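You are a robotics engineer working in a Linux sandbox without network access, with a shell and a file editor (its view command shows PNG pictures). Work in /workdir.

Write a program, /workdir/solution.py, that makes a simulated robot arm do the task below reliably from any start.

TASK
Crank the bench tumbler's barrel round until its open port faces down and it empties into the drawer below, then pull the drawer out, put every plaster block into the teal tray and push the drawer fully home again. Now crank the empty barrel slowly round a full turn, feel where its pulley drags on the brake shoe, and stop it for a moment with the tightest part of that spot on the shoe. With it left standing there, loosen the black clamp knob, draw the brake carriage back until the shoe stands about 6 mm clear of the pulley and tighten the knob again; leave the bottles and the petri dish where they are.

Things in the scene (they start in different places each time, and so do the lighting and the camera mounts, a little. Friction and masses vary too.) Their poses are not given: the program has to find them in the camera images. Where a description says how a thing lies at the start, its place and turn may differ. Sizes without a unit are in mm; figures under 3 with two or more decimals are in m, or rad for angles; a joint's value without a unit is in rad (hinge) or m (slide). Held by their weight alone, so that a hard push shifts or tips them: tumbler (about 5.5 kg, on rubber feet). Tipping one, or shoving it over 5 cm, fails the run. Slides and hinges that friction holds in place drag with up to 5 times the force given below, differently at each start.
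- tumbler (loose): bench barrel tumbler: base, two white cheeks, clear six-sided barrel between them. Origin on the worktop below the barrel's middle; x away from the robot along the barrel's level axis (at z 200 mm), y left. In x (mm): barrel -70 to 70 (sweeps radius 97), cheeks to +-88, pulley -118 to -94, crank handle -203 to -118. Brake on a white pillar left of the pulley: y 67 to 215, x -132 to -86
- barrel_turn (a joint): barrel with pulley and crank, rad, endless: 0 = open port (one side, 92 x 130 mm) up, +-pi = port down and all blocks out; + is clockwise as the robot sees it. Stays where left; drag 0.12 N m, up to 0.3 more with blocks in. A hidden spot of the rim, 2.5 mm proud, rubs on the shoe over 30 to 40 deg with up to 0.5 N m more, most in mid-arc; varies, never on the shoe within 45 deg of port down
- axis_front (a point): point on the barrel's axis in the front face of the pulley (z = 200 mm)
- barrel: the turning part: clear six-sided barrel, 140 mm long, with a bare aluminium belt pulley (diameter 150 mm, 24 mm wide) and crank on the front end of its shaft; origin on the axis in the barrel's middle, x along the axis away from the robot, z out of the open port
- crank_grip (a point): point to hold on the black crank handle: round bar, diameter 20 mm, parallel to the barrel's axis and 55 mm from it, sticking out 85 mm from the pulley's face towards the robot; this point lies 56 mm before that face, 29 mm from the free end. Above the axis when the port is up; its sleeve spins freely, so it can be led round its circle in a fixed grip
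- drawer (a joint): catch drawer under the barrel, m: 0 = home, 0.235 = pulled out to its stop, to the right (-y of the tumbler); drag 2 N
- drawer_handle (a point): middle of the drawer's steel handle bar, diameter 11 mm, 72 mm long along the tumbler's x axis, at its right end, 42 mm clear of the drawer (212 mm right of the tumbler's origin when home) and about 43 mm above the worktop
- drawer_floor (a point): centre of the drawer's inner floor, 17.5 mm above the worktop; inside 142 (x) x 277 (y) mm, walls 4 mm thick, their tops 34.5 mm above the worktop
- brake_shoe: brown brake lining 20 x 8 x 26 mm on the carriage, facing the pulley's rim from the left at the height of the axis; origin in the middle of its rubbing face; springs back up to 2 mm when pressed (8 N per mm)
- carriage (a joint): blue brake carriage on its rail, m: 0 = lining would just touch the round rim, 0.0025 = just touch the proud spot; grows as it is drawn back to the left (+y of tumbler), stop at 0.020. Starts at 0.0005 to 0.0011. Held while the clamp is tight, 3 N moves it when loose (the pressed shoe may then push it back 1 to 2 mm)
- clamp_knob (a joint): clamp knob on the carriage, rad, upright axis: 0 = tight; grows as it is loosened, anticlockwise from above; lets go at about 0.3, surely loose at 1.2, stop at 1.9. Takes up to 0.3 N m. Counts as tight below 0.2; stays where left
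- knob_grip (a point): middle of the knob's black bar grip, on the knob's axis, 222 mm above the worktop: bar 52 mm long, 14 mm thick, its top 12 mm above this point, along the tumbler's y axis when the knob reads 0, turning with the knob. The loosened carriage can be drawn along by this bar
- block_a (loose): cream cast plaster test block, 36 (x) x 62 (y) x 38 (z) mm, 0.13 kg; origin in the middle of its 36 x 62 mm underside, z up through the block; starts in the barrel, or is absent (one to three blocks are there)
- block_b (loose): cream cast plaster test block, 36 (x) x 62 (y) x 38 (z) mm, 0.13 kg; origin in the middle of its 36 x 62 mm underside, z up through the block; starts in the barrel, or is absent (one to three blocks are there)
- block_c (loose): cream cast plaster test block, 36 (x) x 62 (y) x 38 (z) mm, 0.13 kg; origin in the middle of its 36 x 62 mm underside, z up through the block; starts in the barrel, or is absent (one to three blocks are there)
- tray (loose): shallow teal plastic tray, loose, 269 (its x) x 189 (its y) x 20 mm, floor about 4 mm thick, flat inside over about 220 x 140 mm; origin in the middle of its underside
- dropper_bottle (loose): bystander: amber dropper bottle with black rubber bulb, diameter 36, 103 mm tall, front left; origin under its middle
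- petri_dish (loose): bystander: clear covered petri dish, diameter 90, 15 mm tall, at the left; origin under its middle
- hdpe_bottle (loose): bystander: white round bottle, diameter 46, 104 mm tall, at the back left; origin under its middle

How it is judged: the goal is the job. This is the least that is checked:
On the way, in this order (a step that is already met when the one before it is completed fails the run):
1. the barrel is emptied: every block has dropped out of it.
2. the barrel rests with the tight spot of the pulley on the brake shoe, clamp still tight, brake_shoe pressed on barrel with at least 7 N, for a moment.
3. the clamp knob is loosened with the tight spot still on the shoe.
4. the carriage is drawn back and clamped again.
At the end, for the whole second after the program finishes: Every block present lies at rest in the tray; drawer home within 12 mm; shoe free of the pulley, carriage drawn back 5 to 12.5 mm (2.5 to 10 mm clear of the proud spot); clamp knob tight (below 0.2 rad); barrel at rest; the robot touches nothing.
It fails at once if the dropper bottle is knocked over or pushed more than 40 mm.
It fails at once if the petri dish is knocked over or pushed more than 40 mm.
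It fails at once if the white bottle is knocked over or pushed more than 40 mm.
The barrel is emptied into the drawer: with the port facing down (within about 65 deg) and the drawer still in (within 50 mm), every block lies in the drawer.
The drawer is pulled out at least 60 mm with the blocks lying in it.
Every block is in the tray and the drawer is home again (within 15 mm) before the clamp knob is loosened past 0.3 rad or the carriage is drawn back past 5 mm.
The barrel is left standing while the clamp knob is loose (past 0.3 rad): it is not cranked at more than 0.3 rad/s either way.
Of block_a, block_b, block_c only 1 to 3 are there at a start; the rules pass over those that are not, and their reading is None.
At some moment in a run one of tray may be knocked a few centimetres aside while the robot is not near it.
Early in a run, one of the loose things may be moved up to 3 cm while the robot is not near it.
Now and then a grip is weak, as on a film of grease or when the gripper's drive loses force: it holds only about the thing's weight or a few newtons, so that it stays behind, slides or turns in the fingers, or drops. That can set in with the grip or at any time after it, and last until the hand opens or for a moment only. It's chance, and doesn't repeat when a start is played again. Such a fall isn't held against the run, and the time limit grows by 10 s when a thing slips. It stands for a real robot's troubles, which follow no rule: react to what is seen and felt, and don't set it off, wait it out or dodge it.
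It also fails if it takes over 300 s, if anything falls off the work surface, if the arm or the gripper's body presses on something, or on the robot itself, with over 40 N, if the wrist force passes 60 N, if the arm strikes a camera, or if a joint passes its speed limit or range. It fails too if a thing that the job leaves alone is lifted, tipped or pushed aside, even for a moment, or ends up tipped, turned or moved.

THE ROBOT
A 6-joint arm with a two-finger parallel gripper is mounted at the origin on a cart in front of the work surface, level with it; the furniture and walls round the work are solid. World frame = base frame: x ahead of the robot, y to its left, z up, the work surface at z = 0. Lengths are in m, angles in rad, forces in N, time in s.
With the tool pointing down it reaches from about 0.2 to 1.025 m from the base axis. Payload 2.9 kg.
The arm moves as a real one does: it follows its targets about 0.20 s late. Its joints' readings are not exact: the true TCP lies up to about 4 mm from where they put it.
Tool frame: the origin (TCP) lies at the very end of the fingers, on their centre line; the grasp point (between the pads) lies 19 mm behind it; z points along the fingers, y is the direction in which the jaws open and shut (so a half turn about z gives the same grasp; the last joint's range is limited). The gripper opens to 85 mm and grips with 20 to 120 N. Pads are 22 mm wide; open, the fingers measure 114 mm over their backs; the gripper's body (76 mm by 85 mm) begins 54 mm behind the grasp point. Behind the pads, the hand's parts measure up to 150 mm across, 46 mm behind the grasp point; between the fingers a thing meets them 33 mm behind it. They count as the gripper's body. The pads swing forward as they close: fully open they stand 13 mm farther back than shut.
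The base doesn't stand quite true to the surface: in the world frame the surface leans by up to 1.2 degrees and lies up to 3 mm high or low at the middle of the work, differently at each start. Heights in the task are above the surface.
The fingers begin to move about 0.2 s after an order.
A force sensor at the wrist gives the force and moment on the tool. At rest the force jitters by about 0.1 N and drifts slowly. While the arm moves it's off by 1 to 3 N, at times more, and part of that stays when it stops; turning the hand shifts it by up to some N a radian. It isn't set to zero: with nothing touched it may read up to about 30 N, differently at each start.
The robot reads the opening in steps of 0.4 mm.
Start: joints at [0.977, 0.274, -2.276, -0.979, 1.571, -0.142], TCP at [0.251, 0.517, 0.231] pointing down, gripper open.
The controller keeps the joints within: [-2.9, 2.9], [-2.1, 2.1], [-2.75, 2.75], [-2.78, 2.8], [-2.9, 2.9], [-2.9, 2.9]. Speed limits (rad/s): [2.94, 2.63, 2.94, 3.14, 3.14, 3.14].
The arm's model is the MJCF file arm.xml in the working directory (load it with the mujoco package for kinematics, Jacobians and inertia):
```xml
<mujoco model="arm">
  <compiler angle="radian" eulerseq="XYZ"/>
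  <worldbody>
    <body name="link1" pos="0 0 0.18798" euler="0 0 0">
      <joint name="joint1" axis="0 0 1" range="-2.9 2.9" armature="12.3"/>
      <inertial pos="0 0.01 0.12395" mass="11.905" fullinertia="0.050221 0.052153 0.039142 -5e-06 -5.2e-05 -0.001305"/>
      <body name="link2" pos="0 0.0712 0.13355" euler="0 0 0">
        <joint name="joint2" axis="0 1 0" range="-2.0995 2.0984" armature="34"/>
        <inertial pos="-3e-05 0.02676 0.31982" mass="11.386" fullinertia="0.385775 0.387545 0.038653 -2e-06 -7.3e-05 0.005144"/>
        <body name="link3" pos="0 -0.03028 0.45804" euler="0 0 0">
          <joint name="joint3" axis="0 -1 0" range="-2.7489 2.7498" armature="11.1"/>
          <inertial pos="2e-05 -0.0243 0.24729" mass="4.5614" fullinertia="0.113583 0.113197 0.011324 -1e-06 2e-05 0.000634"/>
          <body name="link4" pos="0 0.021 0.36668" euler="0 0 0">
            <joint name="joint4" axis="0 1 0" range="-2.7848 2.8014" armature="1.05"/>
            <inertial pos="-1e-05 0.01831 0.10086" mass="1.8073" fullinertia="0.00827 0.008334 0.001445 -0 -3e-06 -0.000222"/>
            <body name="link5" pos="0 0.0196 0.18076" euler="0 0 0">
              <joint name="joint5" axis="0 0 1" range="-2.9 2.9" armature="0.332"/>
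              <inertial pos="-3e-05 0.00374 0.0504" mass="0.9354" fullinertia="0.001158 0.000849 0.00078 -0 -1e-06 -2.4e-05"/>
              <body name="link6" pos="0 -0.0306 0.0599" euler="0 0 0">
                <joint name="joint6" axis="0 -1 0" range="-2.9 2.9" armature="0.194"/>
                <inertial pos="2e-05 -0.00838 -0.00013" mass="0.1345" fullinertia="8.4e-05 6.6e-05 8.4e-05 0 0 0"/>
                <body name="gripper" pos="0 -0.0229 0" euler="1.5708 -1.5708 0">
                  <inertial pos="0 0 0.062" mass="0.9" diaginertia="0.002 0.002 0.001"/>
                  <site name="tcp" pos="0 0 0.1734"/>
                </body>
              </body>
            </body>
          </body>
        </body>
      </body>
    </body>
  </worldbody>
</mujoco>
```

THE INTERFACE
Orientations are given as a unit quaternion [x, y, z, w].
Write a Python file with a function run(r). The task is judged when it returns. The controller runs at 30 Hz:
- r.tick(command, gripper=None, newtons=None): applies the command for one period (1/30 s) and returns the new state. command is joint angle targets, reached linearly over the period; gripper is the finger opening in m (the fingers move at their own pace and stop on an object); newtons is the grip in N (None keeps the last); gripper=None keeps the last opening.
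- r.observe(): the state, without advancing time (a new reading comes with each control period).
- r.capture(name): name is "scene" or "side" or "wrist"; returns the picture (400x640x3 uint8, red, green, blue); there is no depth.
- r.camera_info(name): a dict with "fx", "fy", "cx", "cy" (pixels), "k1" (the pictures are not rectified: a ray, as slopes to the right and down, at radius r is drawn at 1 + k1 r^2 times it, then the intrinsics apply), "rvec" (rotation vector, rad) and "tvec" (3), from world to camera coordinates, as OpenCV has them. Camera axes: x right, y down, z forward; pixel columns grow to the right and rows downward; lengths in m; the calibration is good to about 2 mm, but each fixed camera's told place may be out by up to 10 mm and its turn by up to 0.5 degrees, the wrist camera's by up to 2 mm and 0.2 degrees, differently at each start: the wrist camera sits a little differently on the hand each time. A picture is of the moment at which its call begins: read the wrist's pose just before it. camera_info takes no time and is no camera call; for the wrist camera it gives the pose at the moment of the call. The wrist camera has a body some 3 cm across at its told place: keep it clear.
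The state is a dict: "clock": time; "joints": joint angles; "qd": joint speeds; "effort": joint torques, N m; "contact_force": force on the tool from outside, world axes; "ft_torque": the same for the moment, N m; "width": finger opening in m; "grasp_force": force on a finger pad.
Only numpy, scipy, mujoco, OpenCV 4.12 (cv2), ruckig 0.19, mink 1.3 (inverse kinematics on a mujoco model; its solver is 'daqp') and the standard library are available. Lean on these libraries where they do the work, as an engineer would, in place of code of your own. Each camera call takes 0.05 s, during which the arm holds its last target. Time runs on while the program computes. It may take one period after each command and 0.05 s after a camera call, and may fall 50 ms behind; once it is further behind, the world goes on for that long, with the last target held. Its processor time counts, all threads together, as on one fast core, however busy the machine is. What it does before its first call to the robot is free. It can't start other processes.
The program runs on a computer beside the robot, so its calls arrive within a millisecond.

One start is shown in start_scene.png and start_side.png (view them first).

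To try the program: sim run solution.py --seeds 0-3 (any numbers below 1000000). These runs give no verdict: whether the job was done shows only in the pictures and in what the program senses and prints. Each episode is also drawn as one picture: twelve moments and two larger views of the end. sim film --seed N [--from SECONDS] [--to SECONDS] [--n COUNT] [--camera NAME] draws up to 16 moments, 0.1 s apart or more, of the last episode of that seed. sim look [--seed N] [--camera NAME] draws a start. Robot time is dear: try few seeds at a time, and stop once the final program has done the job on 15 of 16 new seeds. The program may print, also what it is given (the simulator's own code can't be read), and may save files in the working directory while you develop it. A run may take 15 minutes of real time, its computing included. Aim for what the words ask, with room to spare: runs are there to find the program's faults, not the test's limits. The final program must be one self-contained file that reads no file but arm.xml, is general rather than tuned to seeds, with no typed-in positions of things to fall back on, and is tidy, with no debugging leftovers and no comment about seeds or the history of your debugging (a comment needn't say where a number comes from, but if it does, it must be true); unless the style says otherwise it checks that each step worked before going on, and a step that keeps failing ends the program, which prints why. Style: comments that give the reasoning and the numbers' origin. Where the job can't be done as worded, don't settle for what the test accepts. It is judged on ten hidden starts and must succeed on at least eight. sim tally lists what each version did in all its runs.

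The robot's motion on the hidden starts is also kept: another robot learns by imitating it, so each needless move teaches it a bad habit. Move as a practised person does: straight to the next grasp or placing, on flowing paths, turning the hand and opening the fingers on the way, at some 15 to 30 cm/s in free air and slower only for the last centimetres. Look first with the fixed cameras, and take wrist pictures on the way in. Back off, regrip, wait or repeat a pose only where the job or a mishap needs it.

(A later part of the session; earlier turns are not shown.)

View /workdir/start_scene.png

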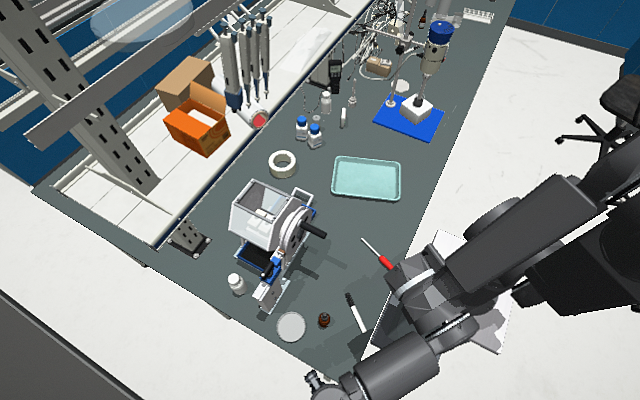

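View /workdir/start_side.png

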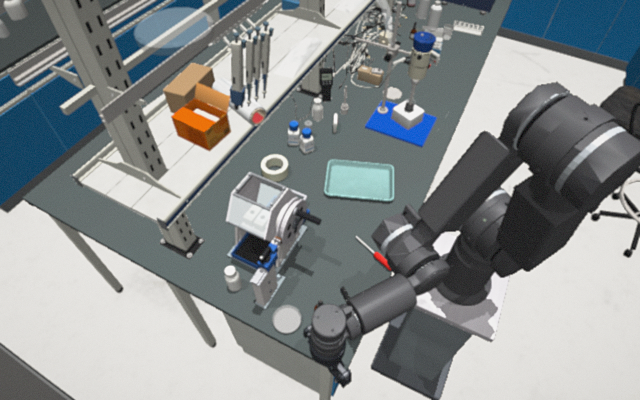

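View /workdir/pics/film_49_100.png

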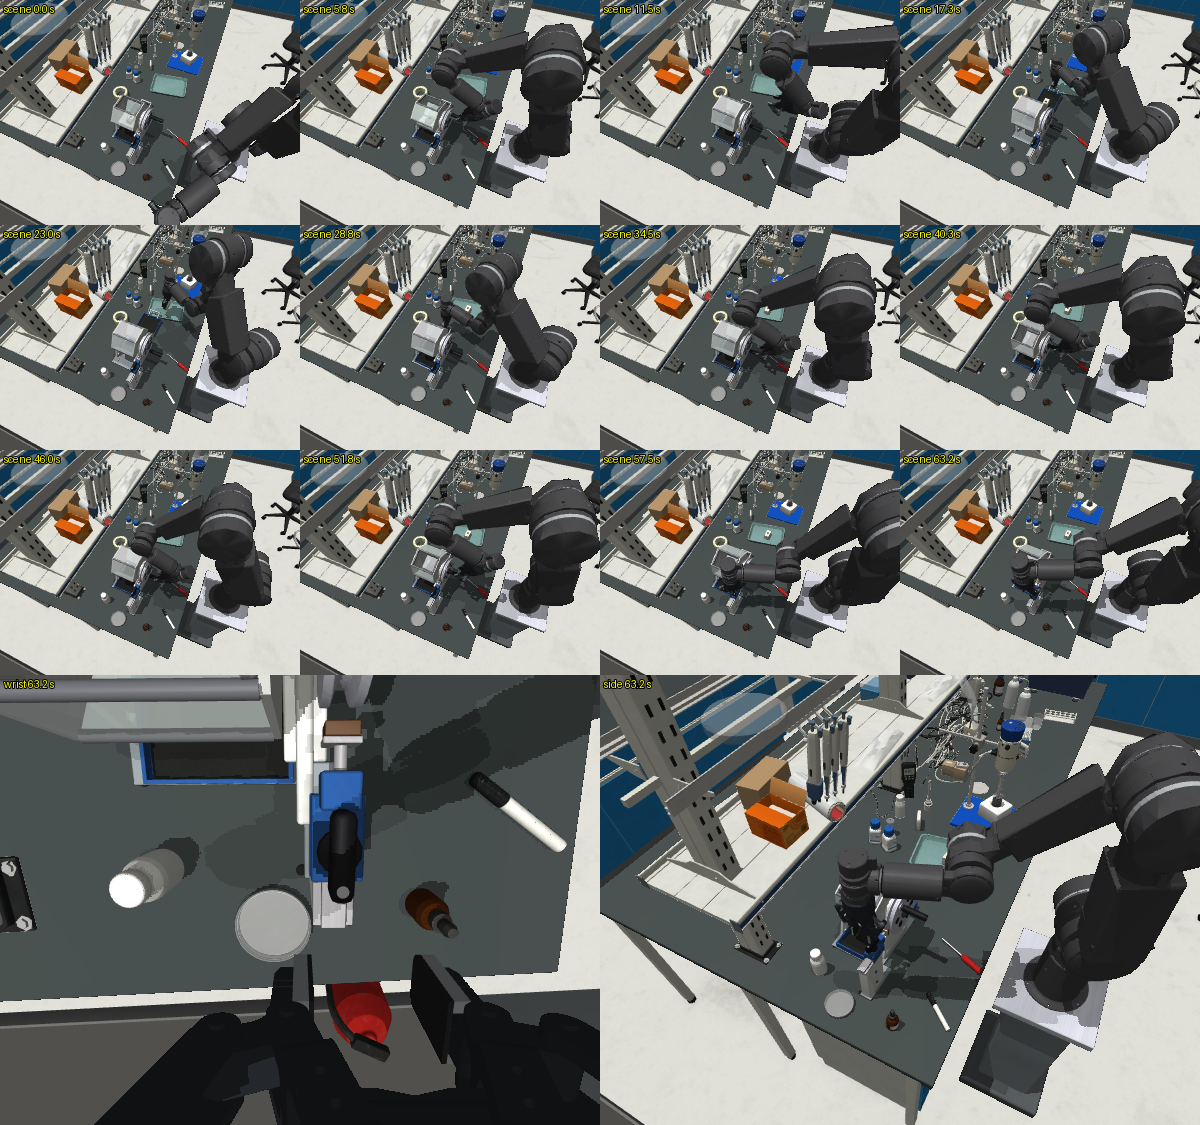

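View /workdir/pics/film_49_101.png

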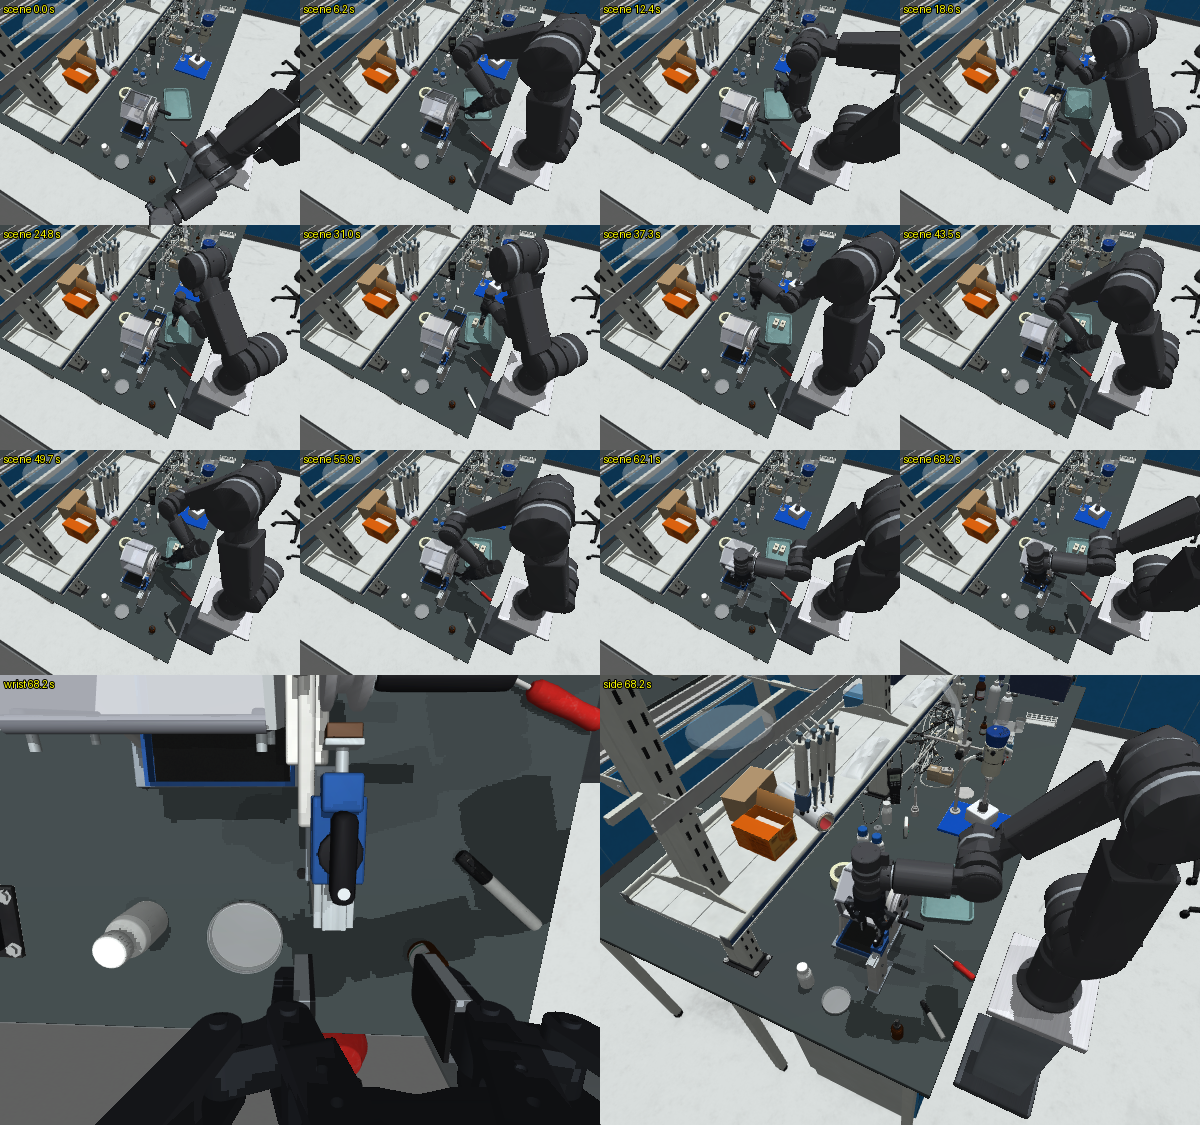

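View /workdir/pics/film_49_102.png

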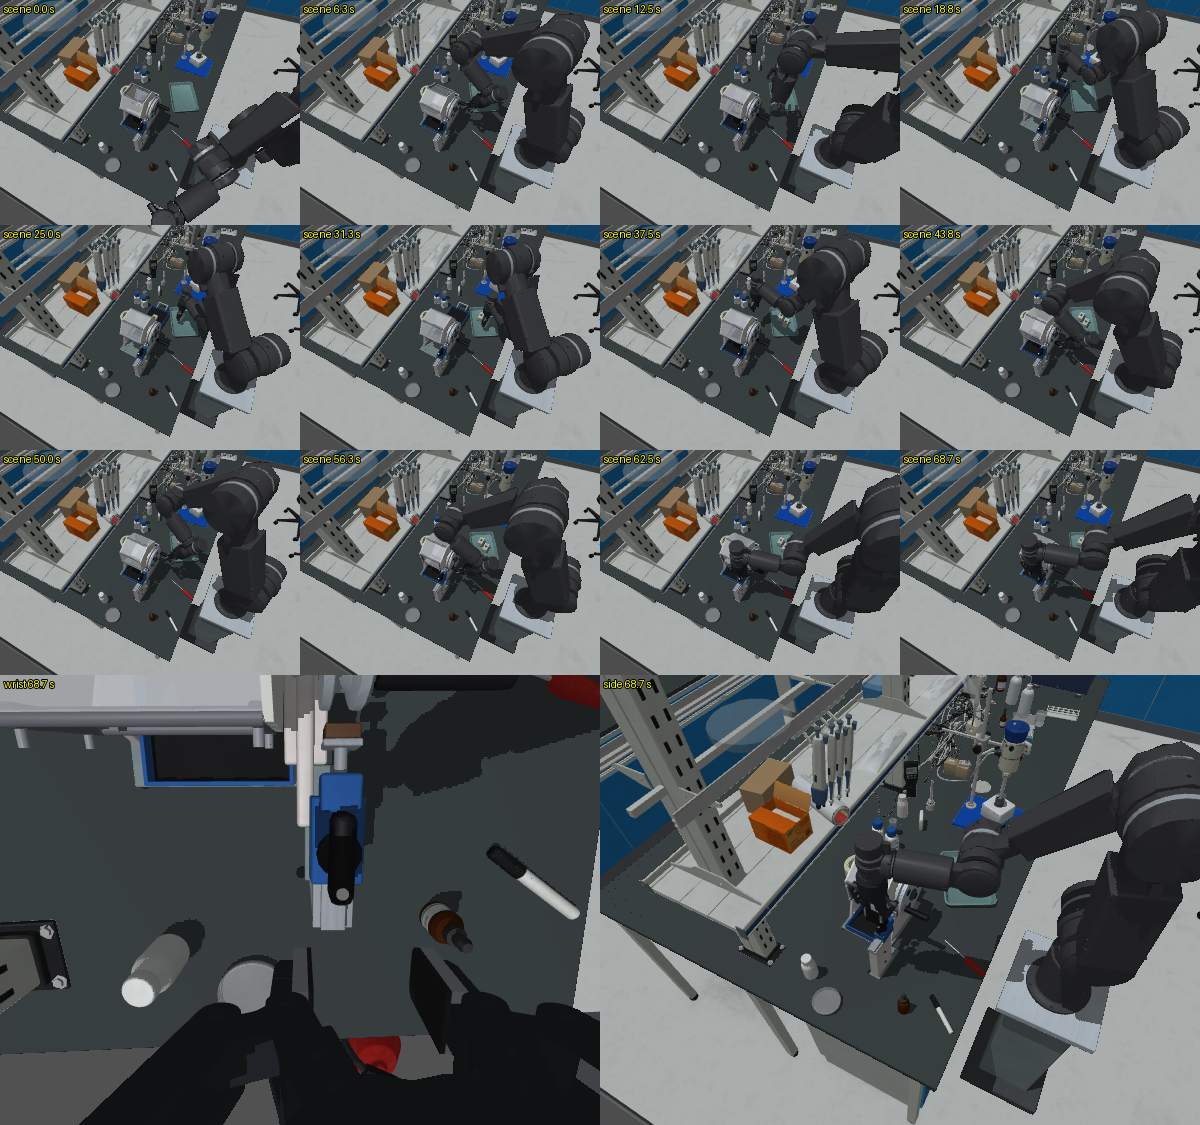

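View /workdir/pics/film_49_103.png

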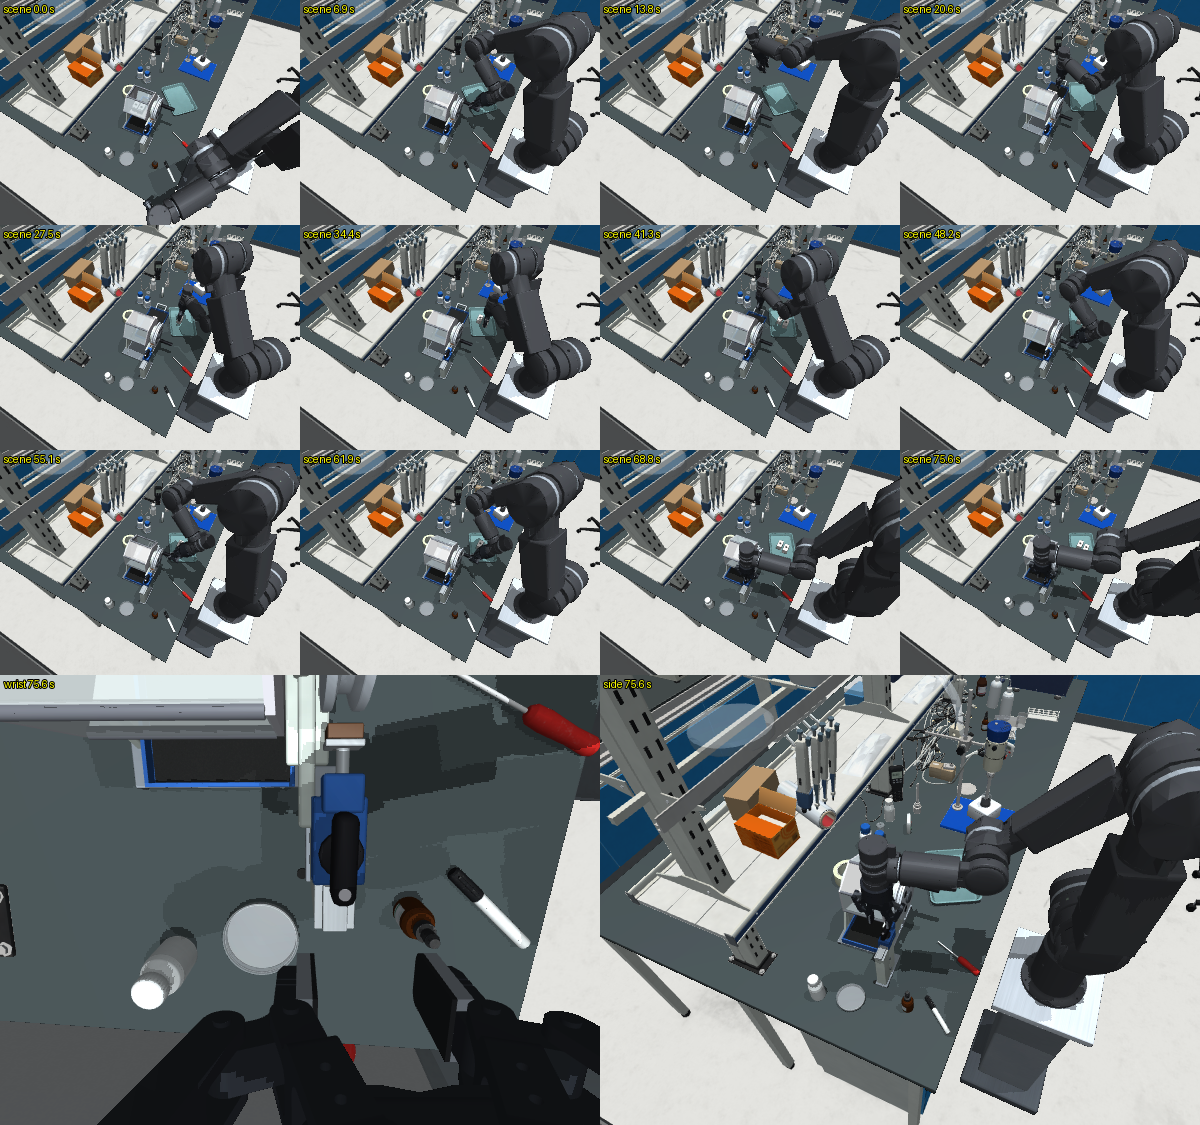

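```bash
cd /workdir && sim run solution.py --seeds 104-107
```

```text
seed 104: ran (64.01 s, 0.23 s of it while the program computed)
  peaks (forces smoothed over 0.04 s; joint_speed as a share of its limit): {'wrist_N': 25.53, 'joint_speed': 0.55}
  printed:
    1 block(s) in the drawer
    the tray has been moved
    1 block(s) in the tray
    the drawer is -0.6 mm from home
    the tight spot, at -60 deg, adds 8.2 N; 7.9 N on stopping
    the carriage is at 0.8 mm, the knob at 0.00 rad
    the carriage is at 9.7 mm, the knob at -0.01 rad
    done
seed 105: ran (79.07 s, 0.32 s of it while the program computed)
  peaks (forces smoothed over 0.04 s; joint_speed as a share of its limit): {'wrist_N': 32.52, 'joint_speed': 0.59}
  printed:
    3 block(s) in the drawer
    3 block(s) in the tray
    the drawer is -3.2 mm from home
    the tight spot, at 68 deg, adds 8.4 N; 7.8 N on stopping
    the carriage is at 0.8 mm, the knob at 0.00 rad
    the carriage is at 8.7 mm, the knob at -0.01 rad
    done
seed 106: ran (62.29 s, 0.28 s of it while the program computed)
  peaks (forces smoothed over 0.04 s; joint_speed as a share of its limit): {'wrist_N': 24.04, 'joint_speed': 0.55}
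  printed:
    1 block(s) in the drawer
    1 block(s) in the tray
    the drawer is -1.2 mm from home
    the tight spot, at 83 deg, adds 12.1 N; 11.6 N on stopping
    the carriage is at 0.8 mm, the knob at -0.00 rad
    the carriage is at 8.8 mm, the knob at -0.02 rad
    done
seed 107: ran (62.02 s, 0.17 s of it while the program computed)
  peaks (forces smoothed over 0.04 s; joint_speed as a share of its limit): {'wrist_N': 29.25, 'joint_speed': 0.54}
  printed:
    1 block(s) in the drawer
    1 block(s) in the tray
    the drawer is -1.1 mm from home
    the tight spot, at 97 deg, adds 9.6 N; 8.7 N on stopping
    the carriage is at 0.8 mm, the knob at 0.01 rad
    the carriage is at 9.1 mm, the knob at -0.01 rad
    done
seed 104 drawn, picture: /workdir/pics/film_53_104.png
seed 105 drawn, picture: /workdir/pics/film_53_105.png
seed 106 drawn, picture: /workdir/pics/film_53_106.png
seed 107 drawn, picture: /workdir/pics/film_53_107.png
4 run
```

View /workdir/pics/film_53_104.png

View /workdir/pics/film_53_105.png

View /workdir/pics/film_53_106.png

View /workdir/pics/film_53_107.png

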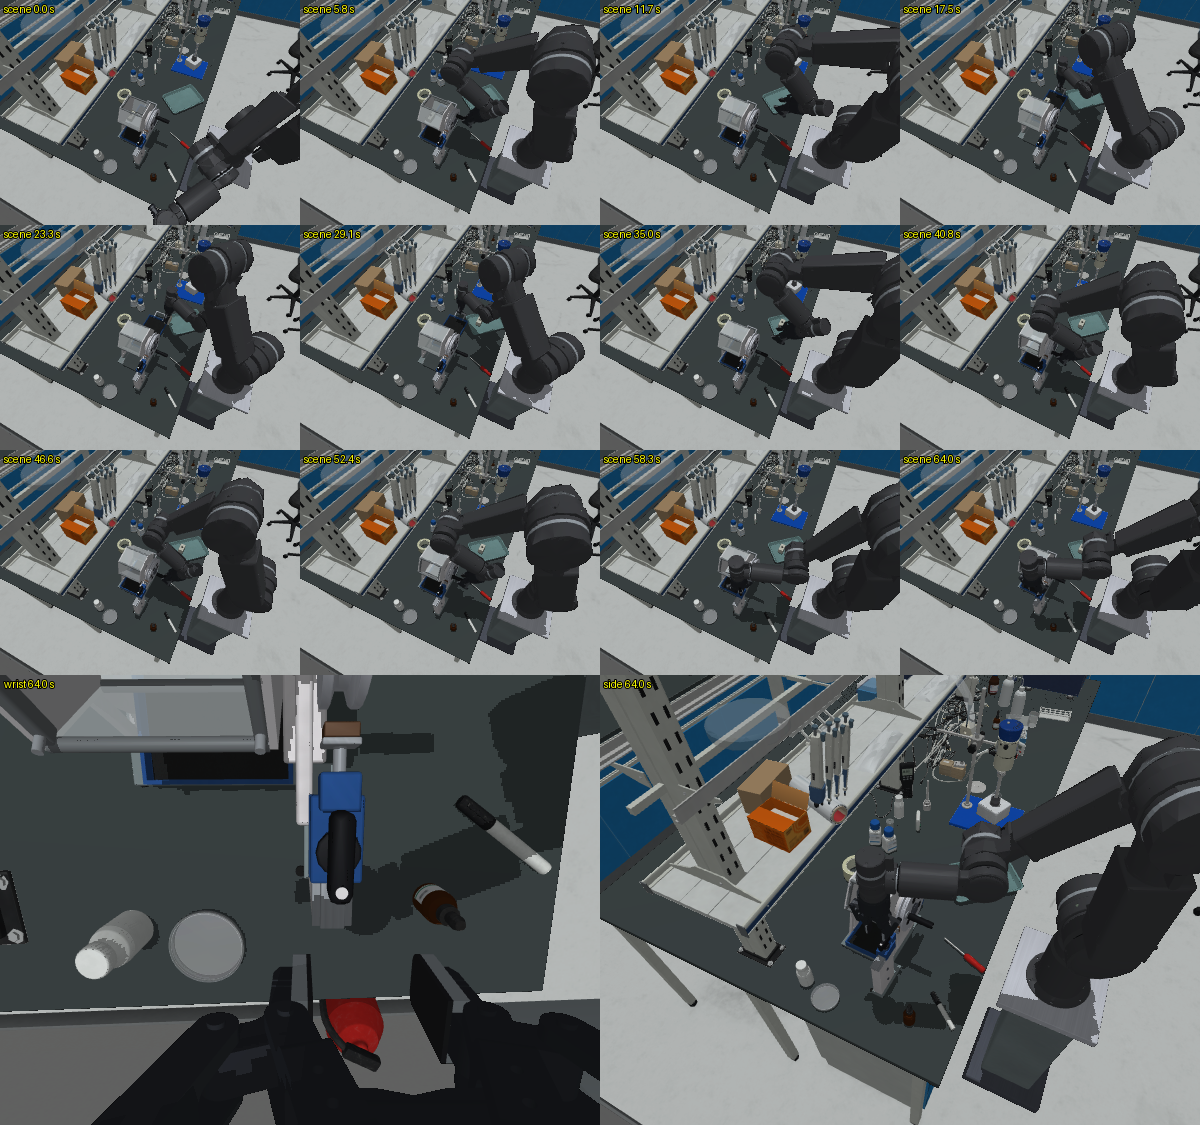

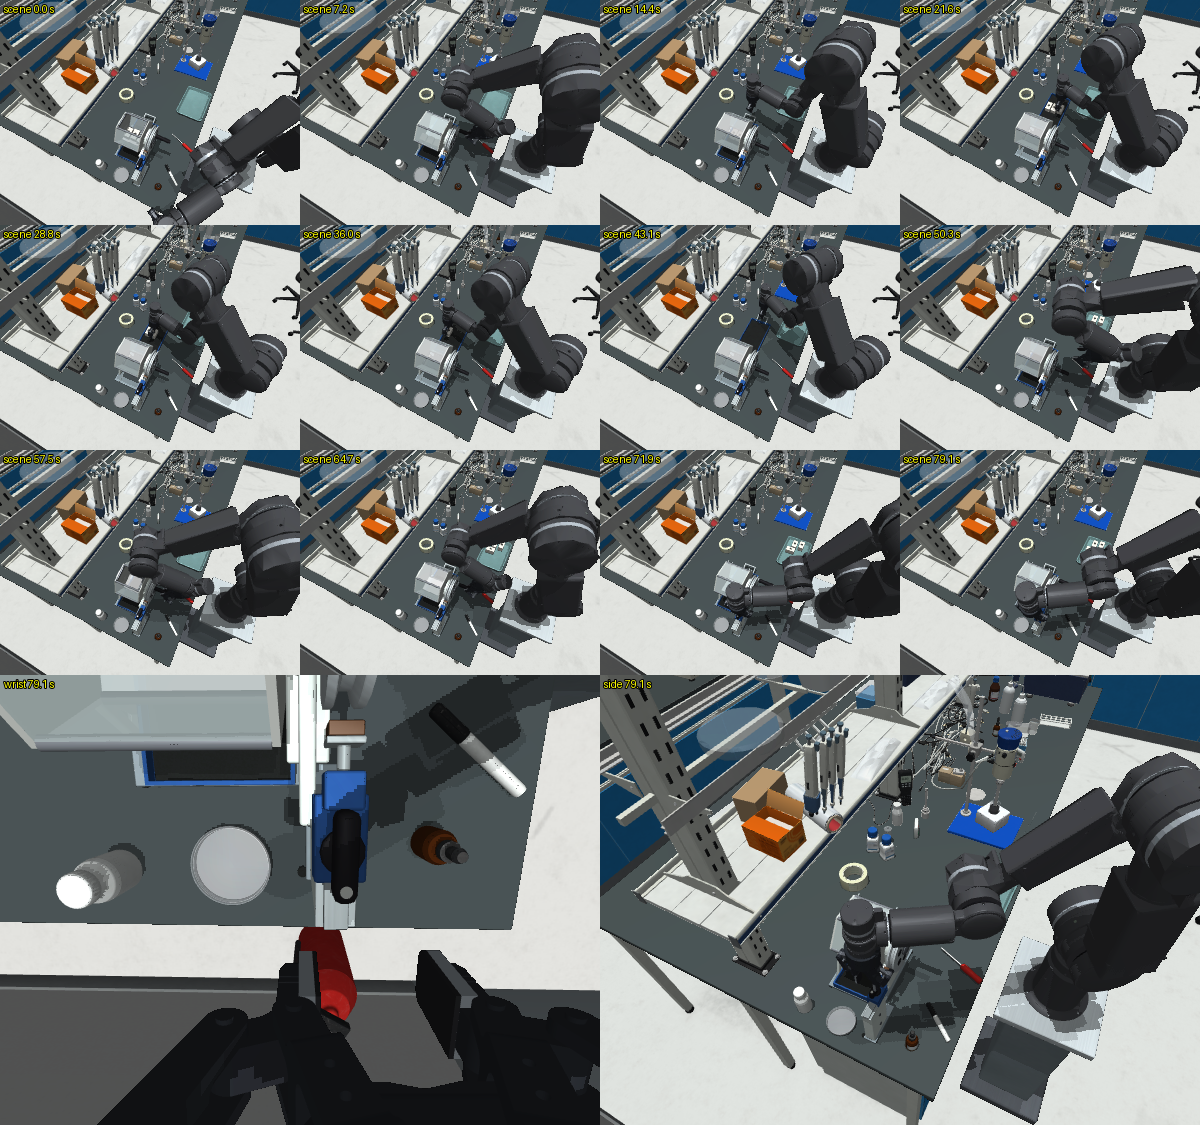

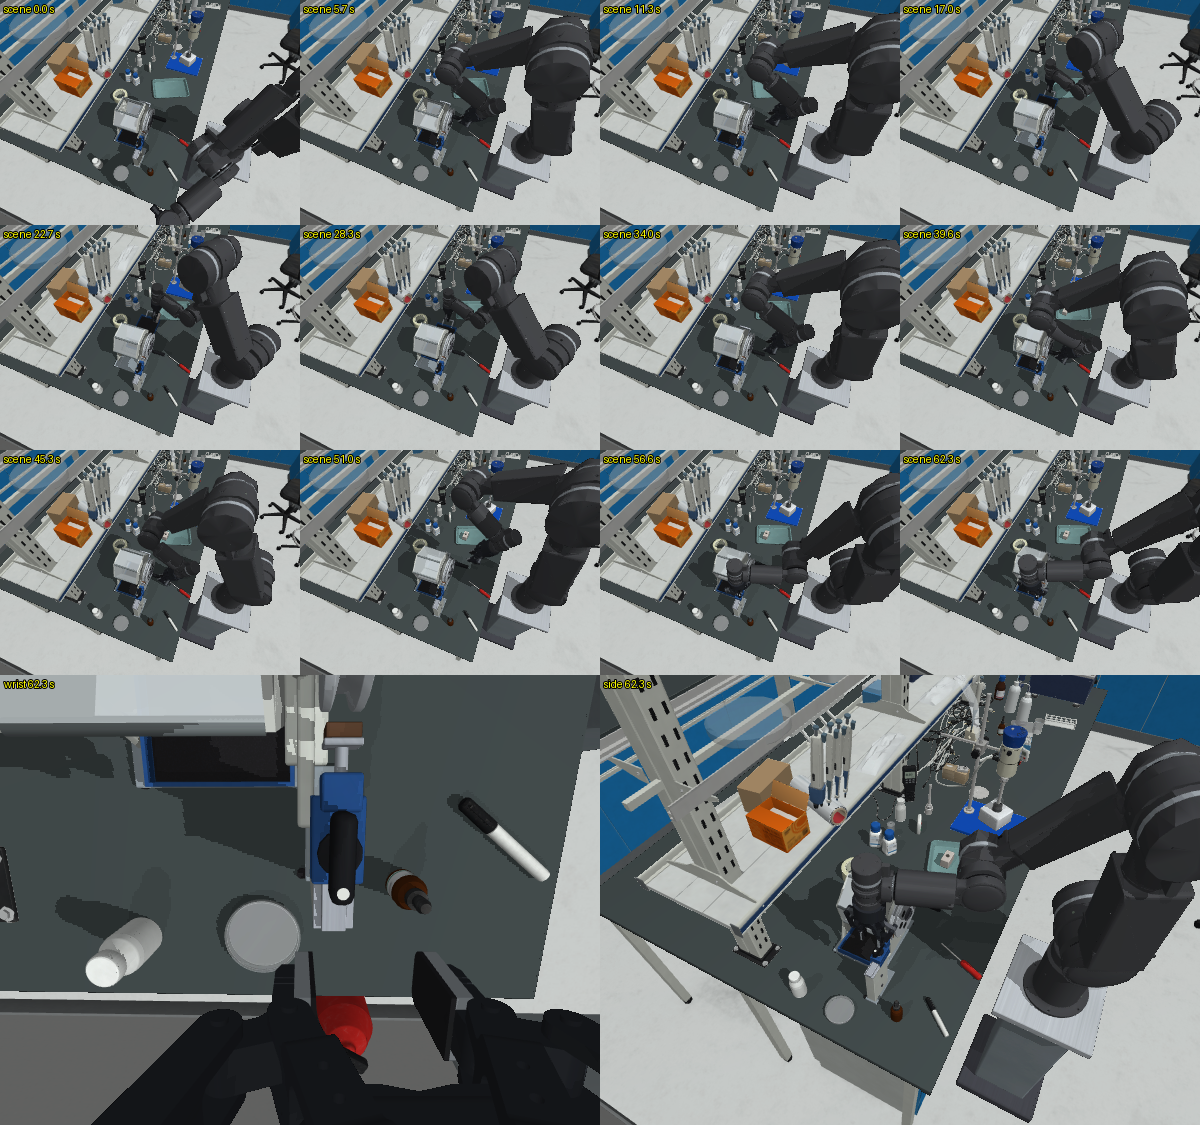

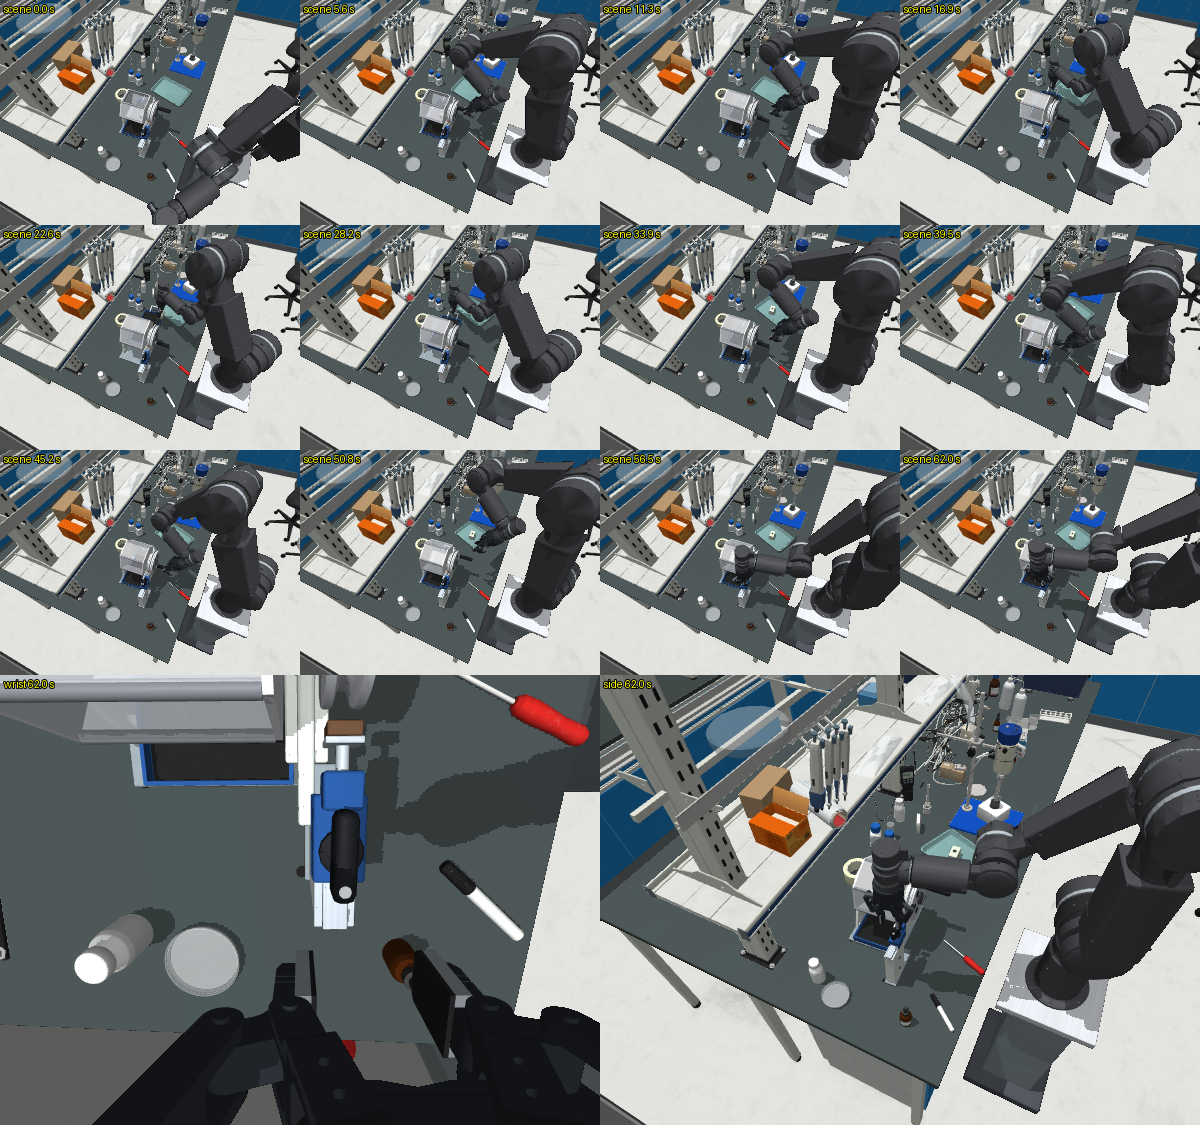

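```bash
cd /workdir && cat rec.py lib.py tb.py; ls data
```

```text

# ---- development recorder
import pickle as _pk, os as _os, traceback as _tb
class _Rec:
    def __init__(s,r):
        s.r=r; f='data/t%d_%d.pkl'%(time.time()*1000,_os.getpid()); s.f=open(f,'wb',buffering=0); print('FILE',f); s.st=r.observe()
    def put(s,*a): s.f.write(_pk.dumps(a))
    def observe(s): return s.r.observe()
    def camera_info(s,n): return s.r.camera_info(n)
    def capture(s,n):
        i=s.r.camera_info(n); st=s.r.observe(); im=s.r.capture(n); s.put('P',n,i,im,st); return im
    def tick(s,q,g=None,n=None):
        s.st=s.r.tick(q,g,n); s.put('T',np.array(q),g,n,s.st); return s.st
_run=run
def note(*a):
    _R.put('N',_R.st['clock'],*a)
def run(r):
    global _R,print
    _R=_Rec(r); _p=print
    np.set_printoptions(precision=4,suppress=True,linewidth=170)
    def print(*a): _p('%.1f'%_R.st['clock'],*a)
    try: _run(_R)
    except Exception: _p(_tb.format_exc())
import pickle,glob
exec(''.join(open(f).read() for f in sorted(glob.glob('src/p*.py'))))
np.set_printoptions(precision=4,suppress=True,linewidth=170)
def draw(view,parts,k=3,col=(255,0,0)):
    im=cv2.resize(view.image,None,fx=k,fy=k,interpolation=cv2.INTER_CUBIC)
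    for c,P in parts:
        h=cv2.convexHull(((view.project(P)+.5)*k-.5).astype(np.float32))
        cv2.polylines(im,[(h*16).astype(np.int32)],True,col,1,cv2.LINE_AA,4)
    return im
def save(ims,cols=1,name='v.png'):
    ims=list(ims)
    while len(ims)%cols: ims.append(ims[0]*0)
    cv2.imwrite(name,np.vstack([np.hstack(ims[i:i+cols]) for i in range(0,len(ims),cols)])[...,::-1])
def load(n):
    o={'T':[],'P':[],'N':[]}
    with open('data/%s.pkl'%n,'rb') as f:
        while True:
            try: a=pickle.load(f)
            except Exception: break
            o[a[0]].append(a[1:])
    return o['T'],o['P'],o['N']
class Fake:
    def __init__(s,st): s.st=st
    def observe(s): return s.st
    def camera_info(s,n): return s.p[1]
    def capture(s,n): return s.p[2]
_arm=None
def getarm(st):
    global _arm
    if _arm is None: _arm=Arm(Fake(st))
    return _arm
def view(p):
    a=getarm(p[3]); a.robot.p=p; a.state=p[3]; return a.look(p[0])
def plot(series,w=900,h=260,title=''):
    im=np.full((h,w,3),255,np.uint8); xs=np.concatenate([s[0] for s in series]); ys=np.concatenate([s[1] for s in series])
    x0,x1,y0,y1=xs.min(),xs.max()+1e-9,ys.min(),ys.max()+1e-9
    f=lambda x,y:np.c_[45+(np.asarray(x)-x0)/(x1-x0)*(w-55),h-20-(np.asarray(y)-y0)/(y1-y0)*(h-35)]
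    for y in np.linspace(y0,y1,5): p=f([x0,x1],[y,y]).astype(int); cv2.line(im,p[0],p[1],(220,220,220)); cv2.putText(im,'%.3g'%y,(0,p[0][1]+4),0,.4,(0,0,0))
    for x in np.linspace(x0,x1,9): p=f([x,x],[y0,y1]).astype(int); cv2.line(im,p[0],p[1],(220,220,220)); cv2.putText(im,'%.4g'%x,(p[0][0]-18,h-4),0,.4,(0,0,0))
    for s,c in zip(series,[(220,0,0),(0,150,0),(0,0,220),(0,0,0),(200,120,0),(150,0,200)]): cv2.polylines(im,[(f(*s)*16).astype(np.int32)],False,c,1,cv2.LINE_AA,4)
    cv2.putText(im,title,(60,12),0,.45,(0,0,0)); return im
from lib import *
import lib
_fo=fit_outlines
def fo(*a,**k):
    r=_fo(*a,**k); global last; last=r; return r
lib.fit_outlines=fo
SETS={'r1':(5,8,9),'r2':(5,8,9),'r4':(5,7,8),'r5':(5,7,8),'r6':(5,7,8),'r7':(5,7,8),'r8':(5,7,8),'r9':(5,7,8),'r10':(5,7,8),'r11':(5,7,8),'r12':(5,7,8),'r13':(5,7,8),'r15':(5,7,8),'r17':(5,7,8),'r18':(5,7,8)}
def setup(n,idx):
    T,P,N=load(n); a=getarm(P[0][3]); a.pace=lambda:0; a.shutter_lag=.008
    j=Job.__new__(Job); j.arm=a; j.tumbler=locate_tumbler([view(P[0]),view(P[1])]); j.measured=False; j.sinking=None; j.angle=0; j.tray=locate_tray([view(P[0]),view(P[1])])
    j.see_front(view(P[2])); j.see_front(view(P[3])); j.measured=True; j.see_front(view(P[4]))
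    H=measure_drawer(view(P[idx[0]]),j.tumbler,0,lambda:0); D=measure_drawer(view(P[idx[-1]]),H,.17,lambda:0)
    j.drawer=D; j.home=H; return j,P
if __name__=='__main__':
  ims=[]
  for n,idx in SETS.items():
    j,P=setup(n,idx); vs=[view(P[i]) for i in idx[1:]]; t0=time.process_time(); B,ok=find_blocks(vs,j.drawer_places(),lambda:0); dt=time.process_time()-t0
    print(n,ok,round(dt,2),j.home.origin-j.tumbler.origin,j.home.local(j.drawer.origin),[(j.drawer.local(b.centre),float(round(fit_block(vs,b,True,lambda:0)[1],2))) for b in B])
    im=draw(vs[1],[(0,b(Block.SHAPE)) for b in B],1); im[...,2][plaster_mask(vs[1],True)]=0; ims.append(im)
  save(ims,3)
e1.pkl
g0.pkl
g1.pkl
g10.pkl
g11.pkl
g12.pkl
g13.pkl
g14.pkl
g15.pkl
g2.pkl
g3.pkl
g4.pkl
g5.pkl
g6.pkl
g7.pkl
g8.pkl
g9.pkl
i5.pkl
r0.pkl
r1.pkl
r10.pkl
r11.pkl
r12.pkl
r13.pkl
r14.pkl
r15.pkl
r16.pkl
r17.pkl
r18.pkl
r2.pkl
r3.pkl
r4.pkl
r5.pkl
r6.pkl
r7.pkl
r8.pkl
r9.pkl
```

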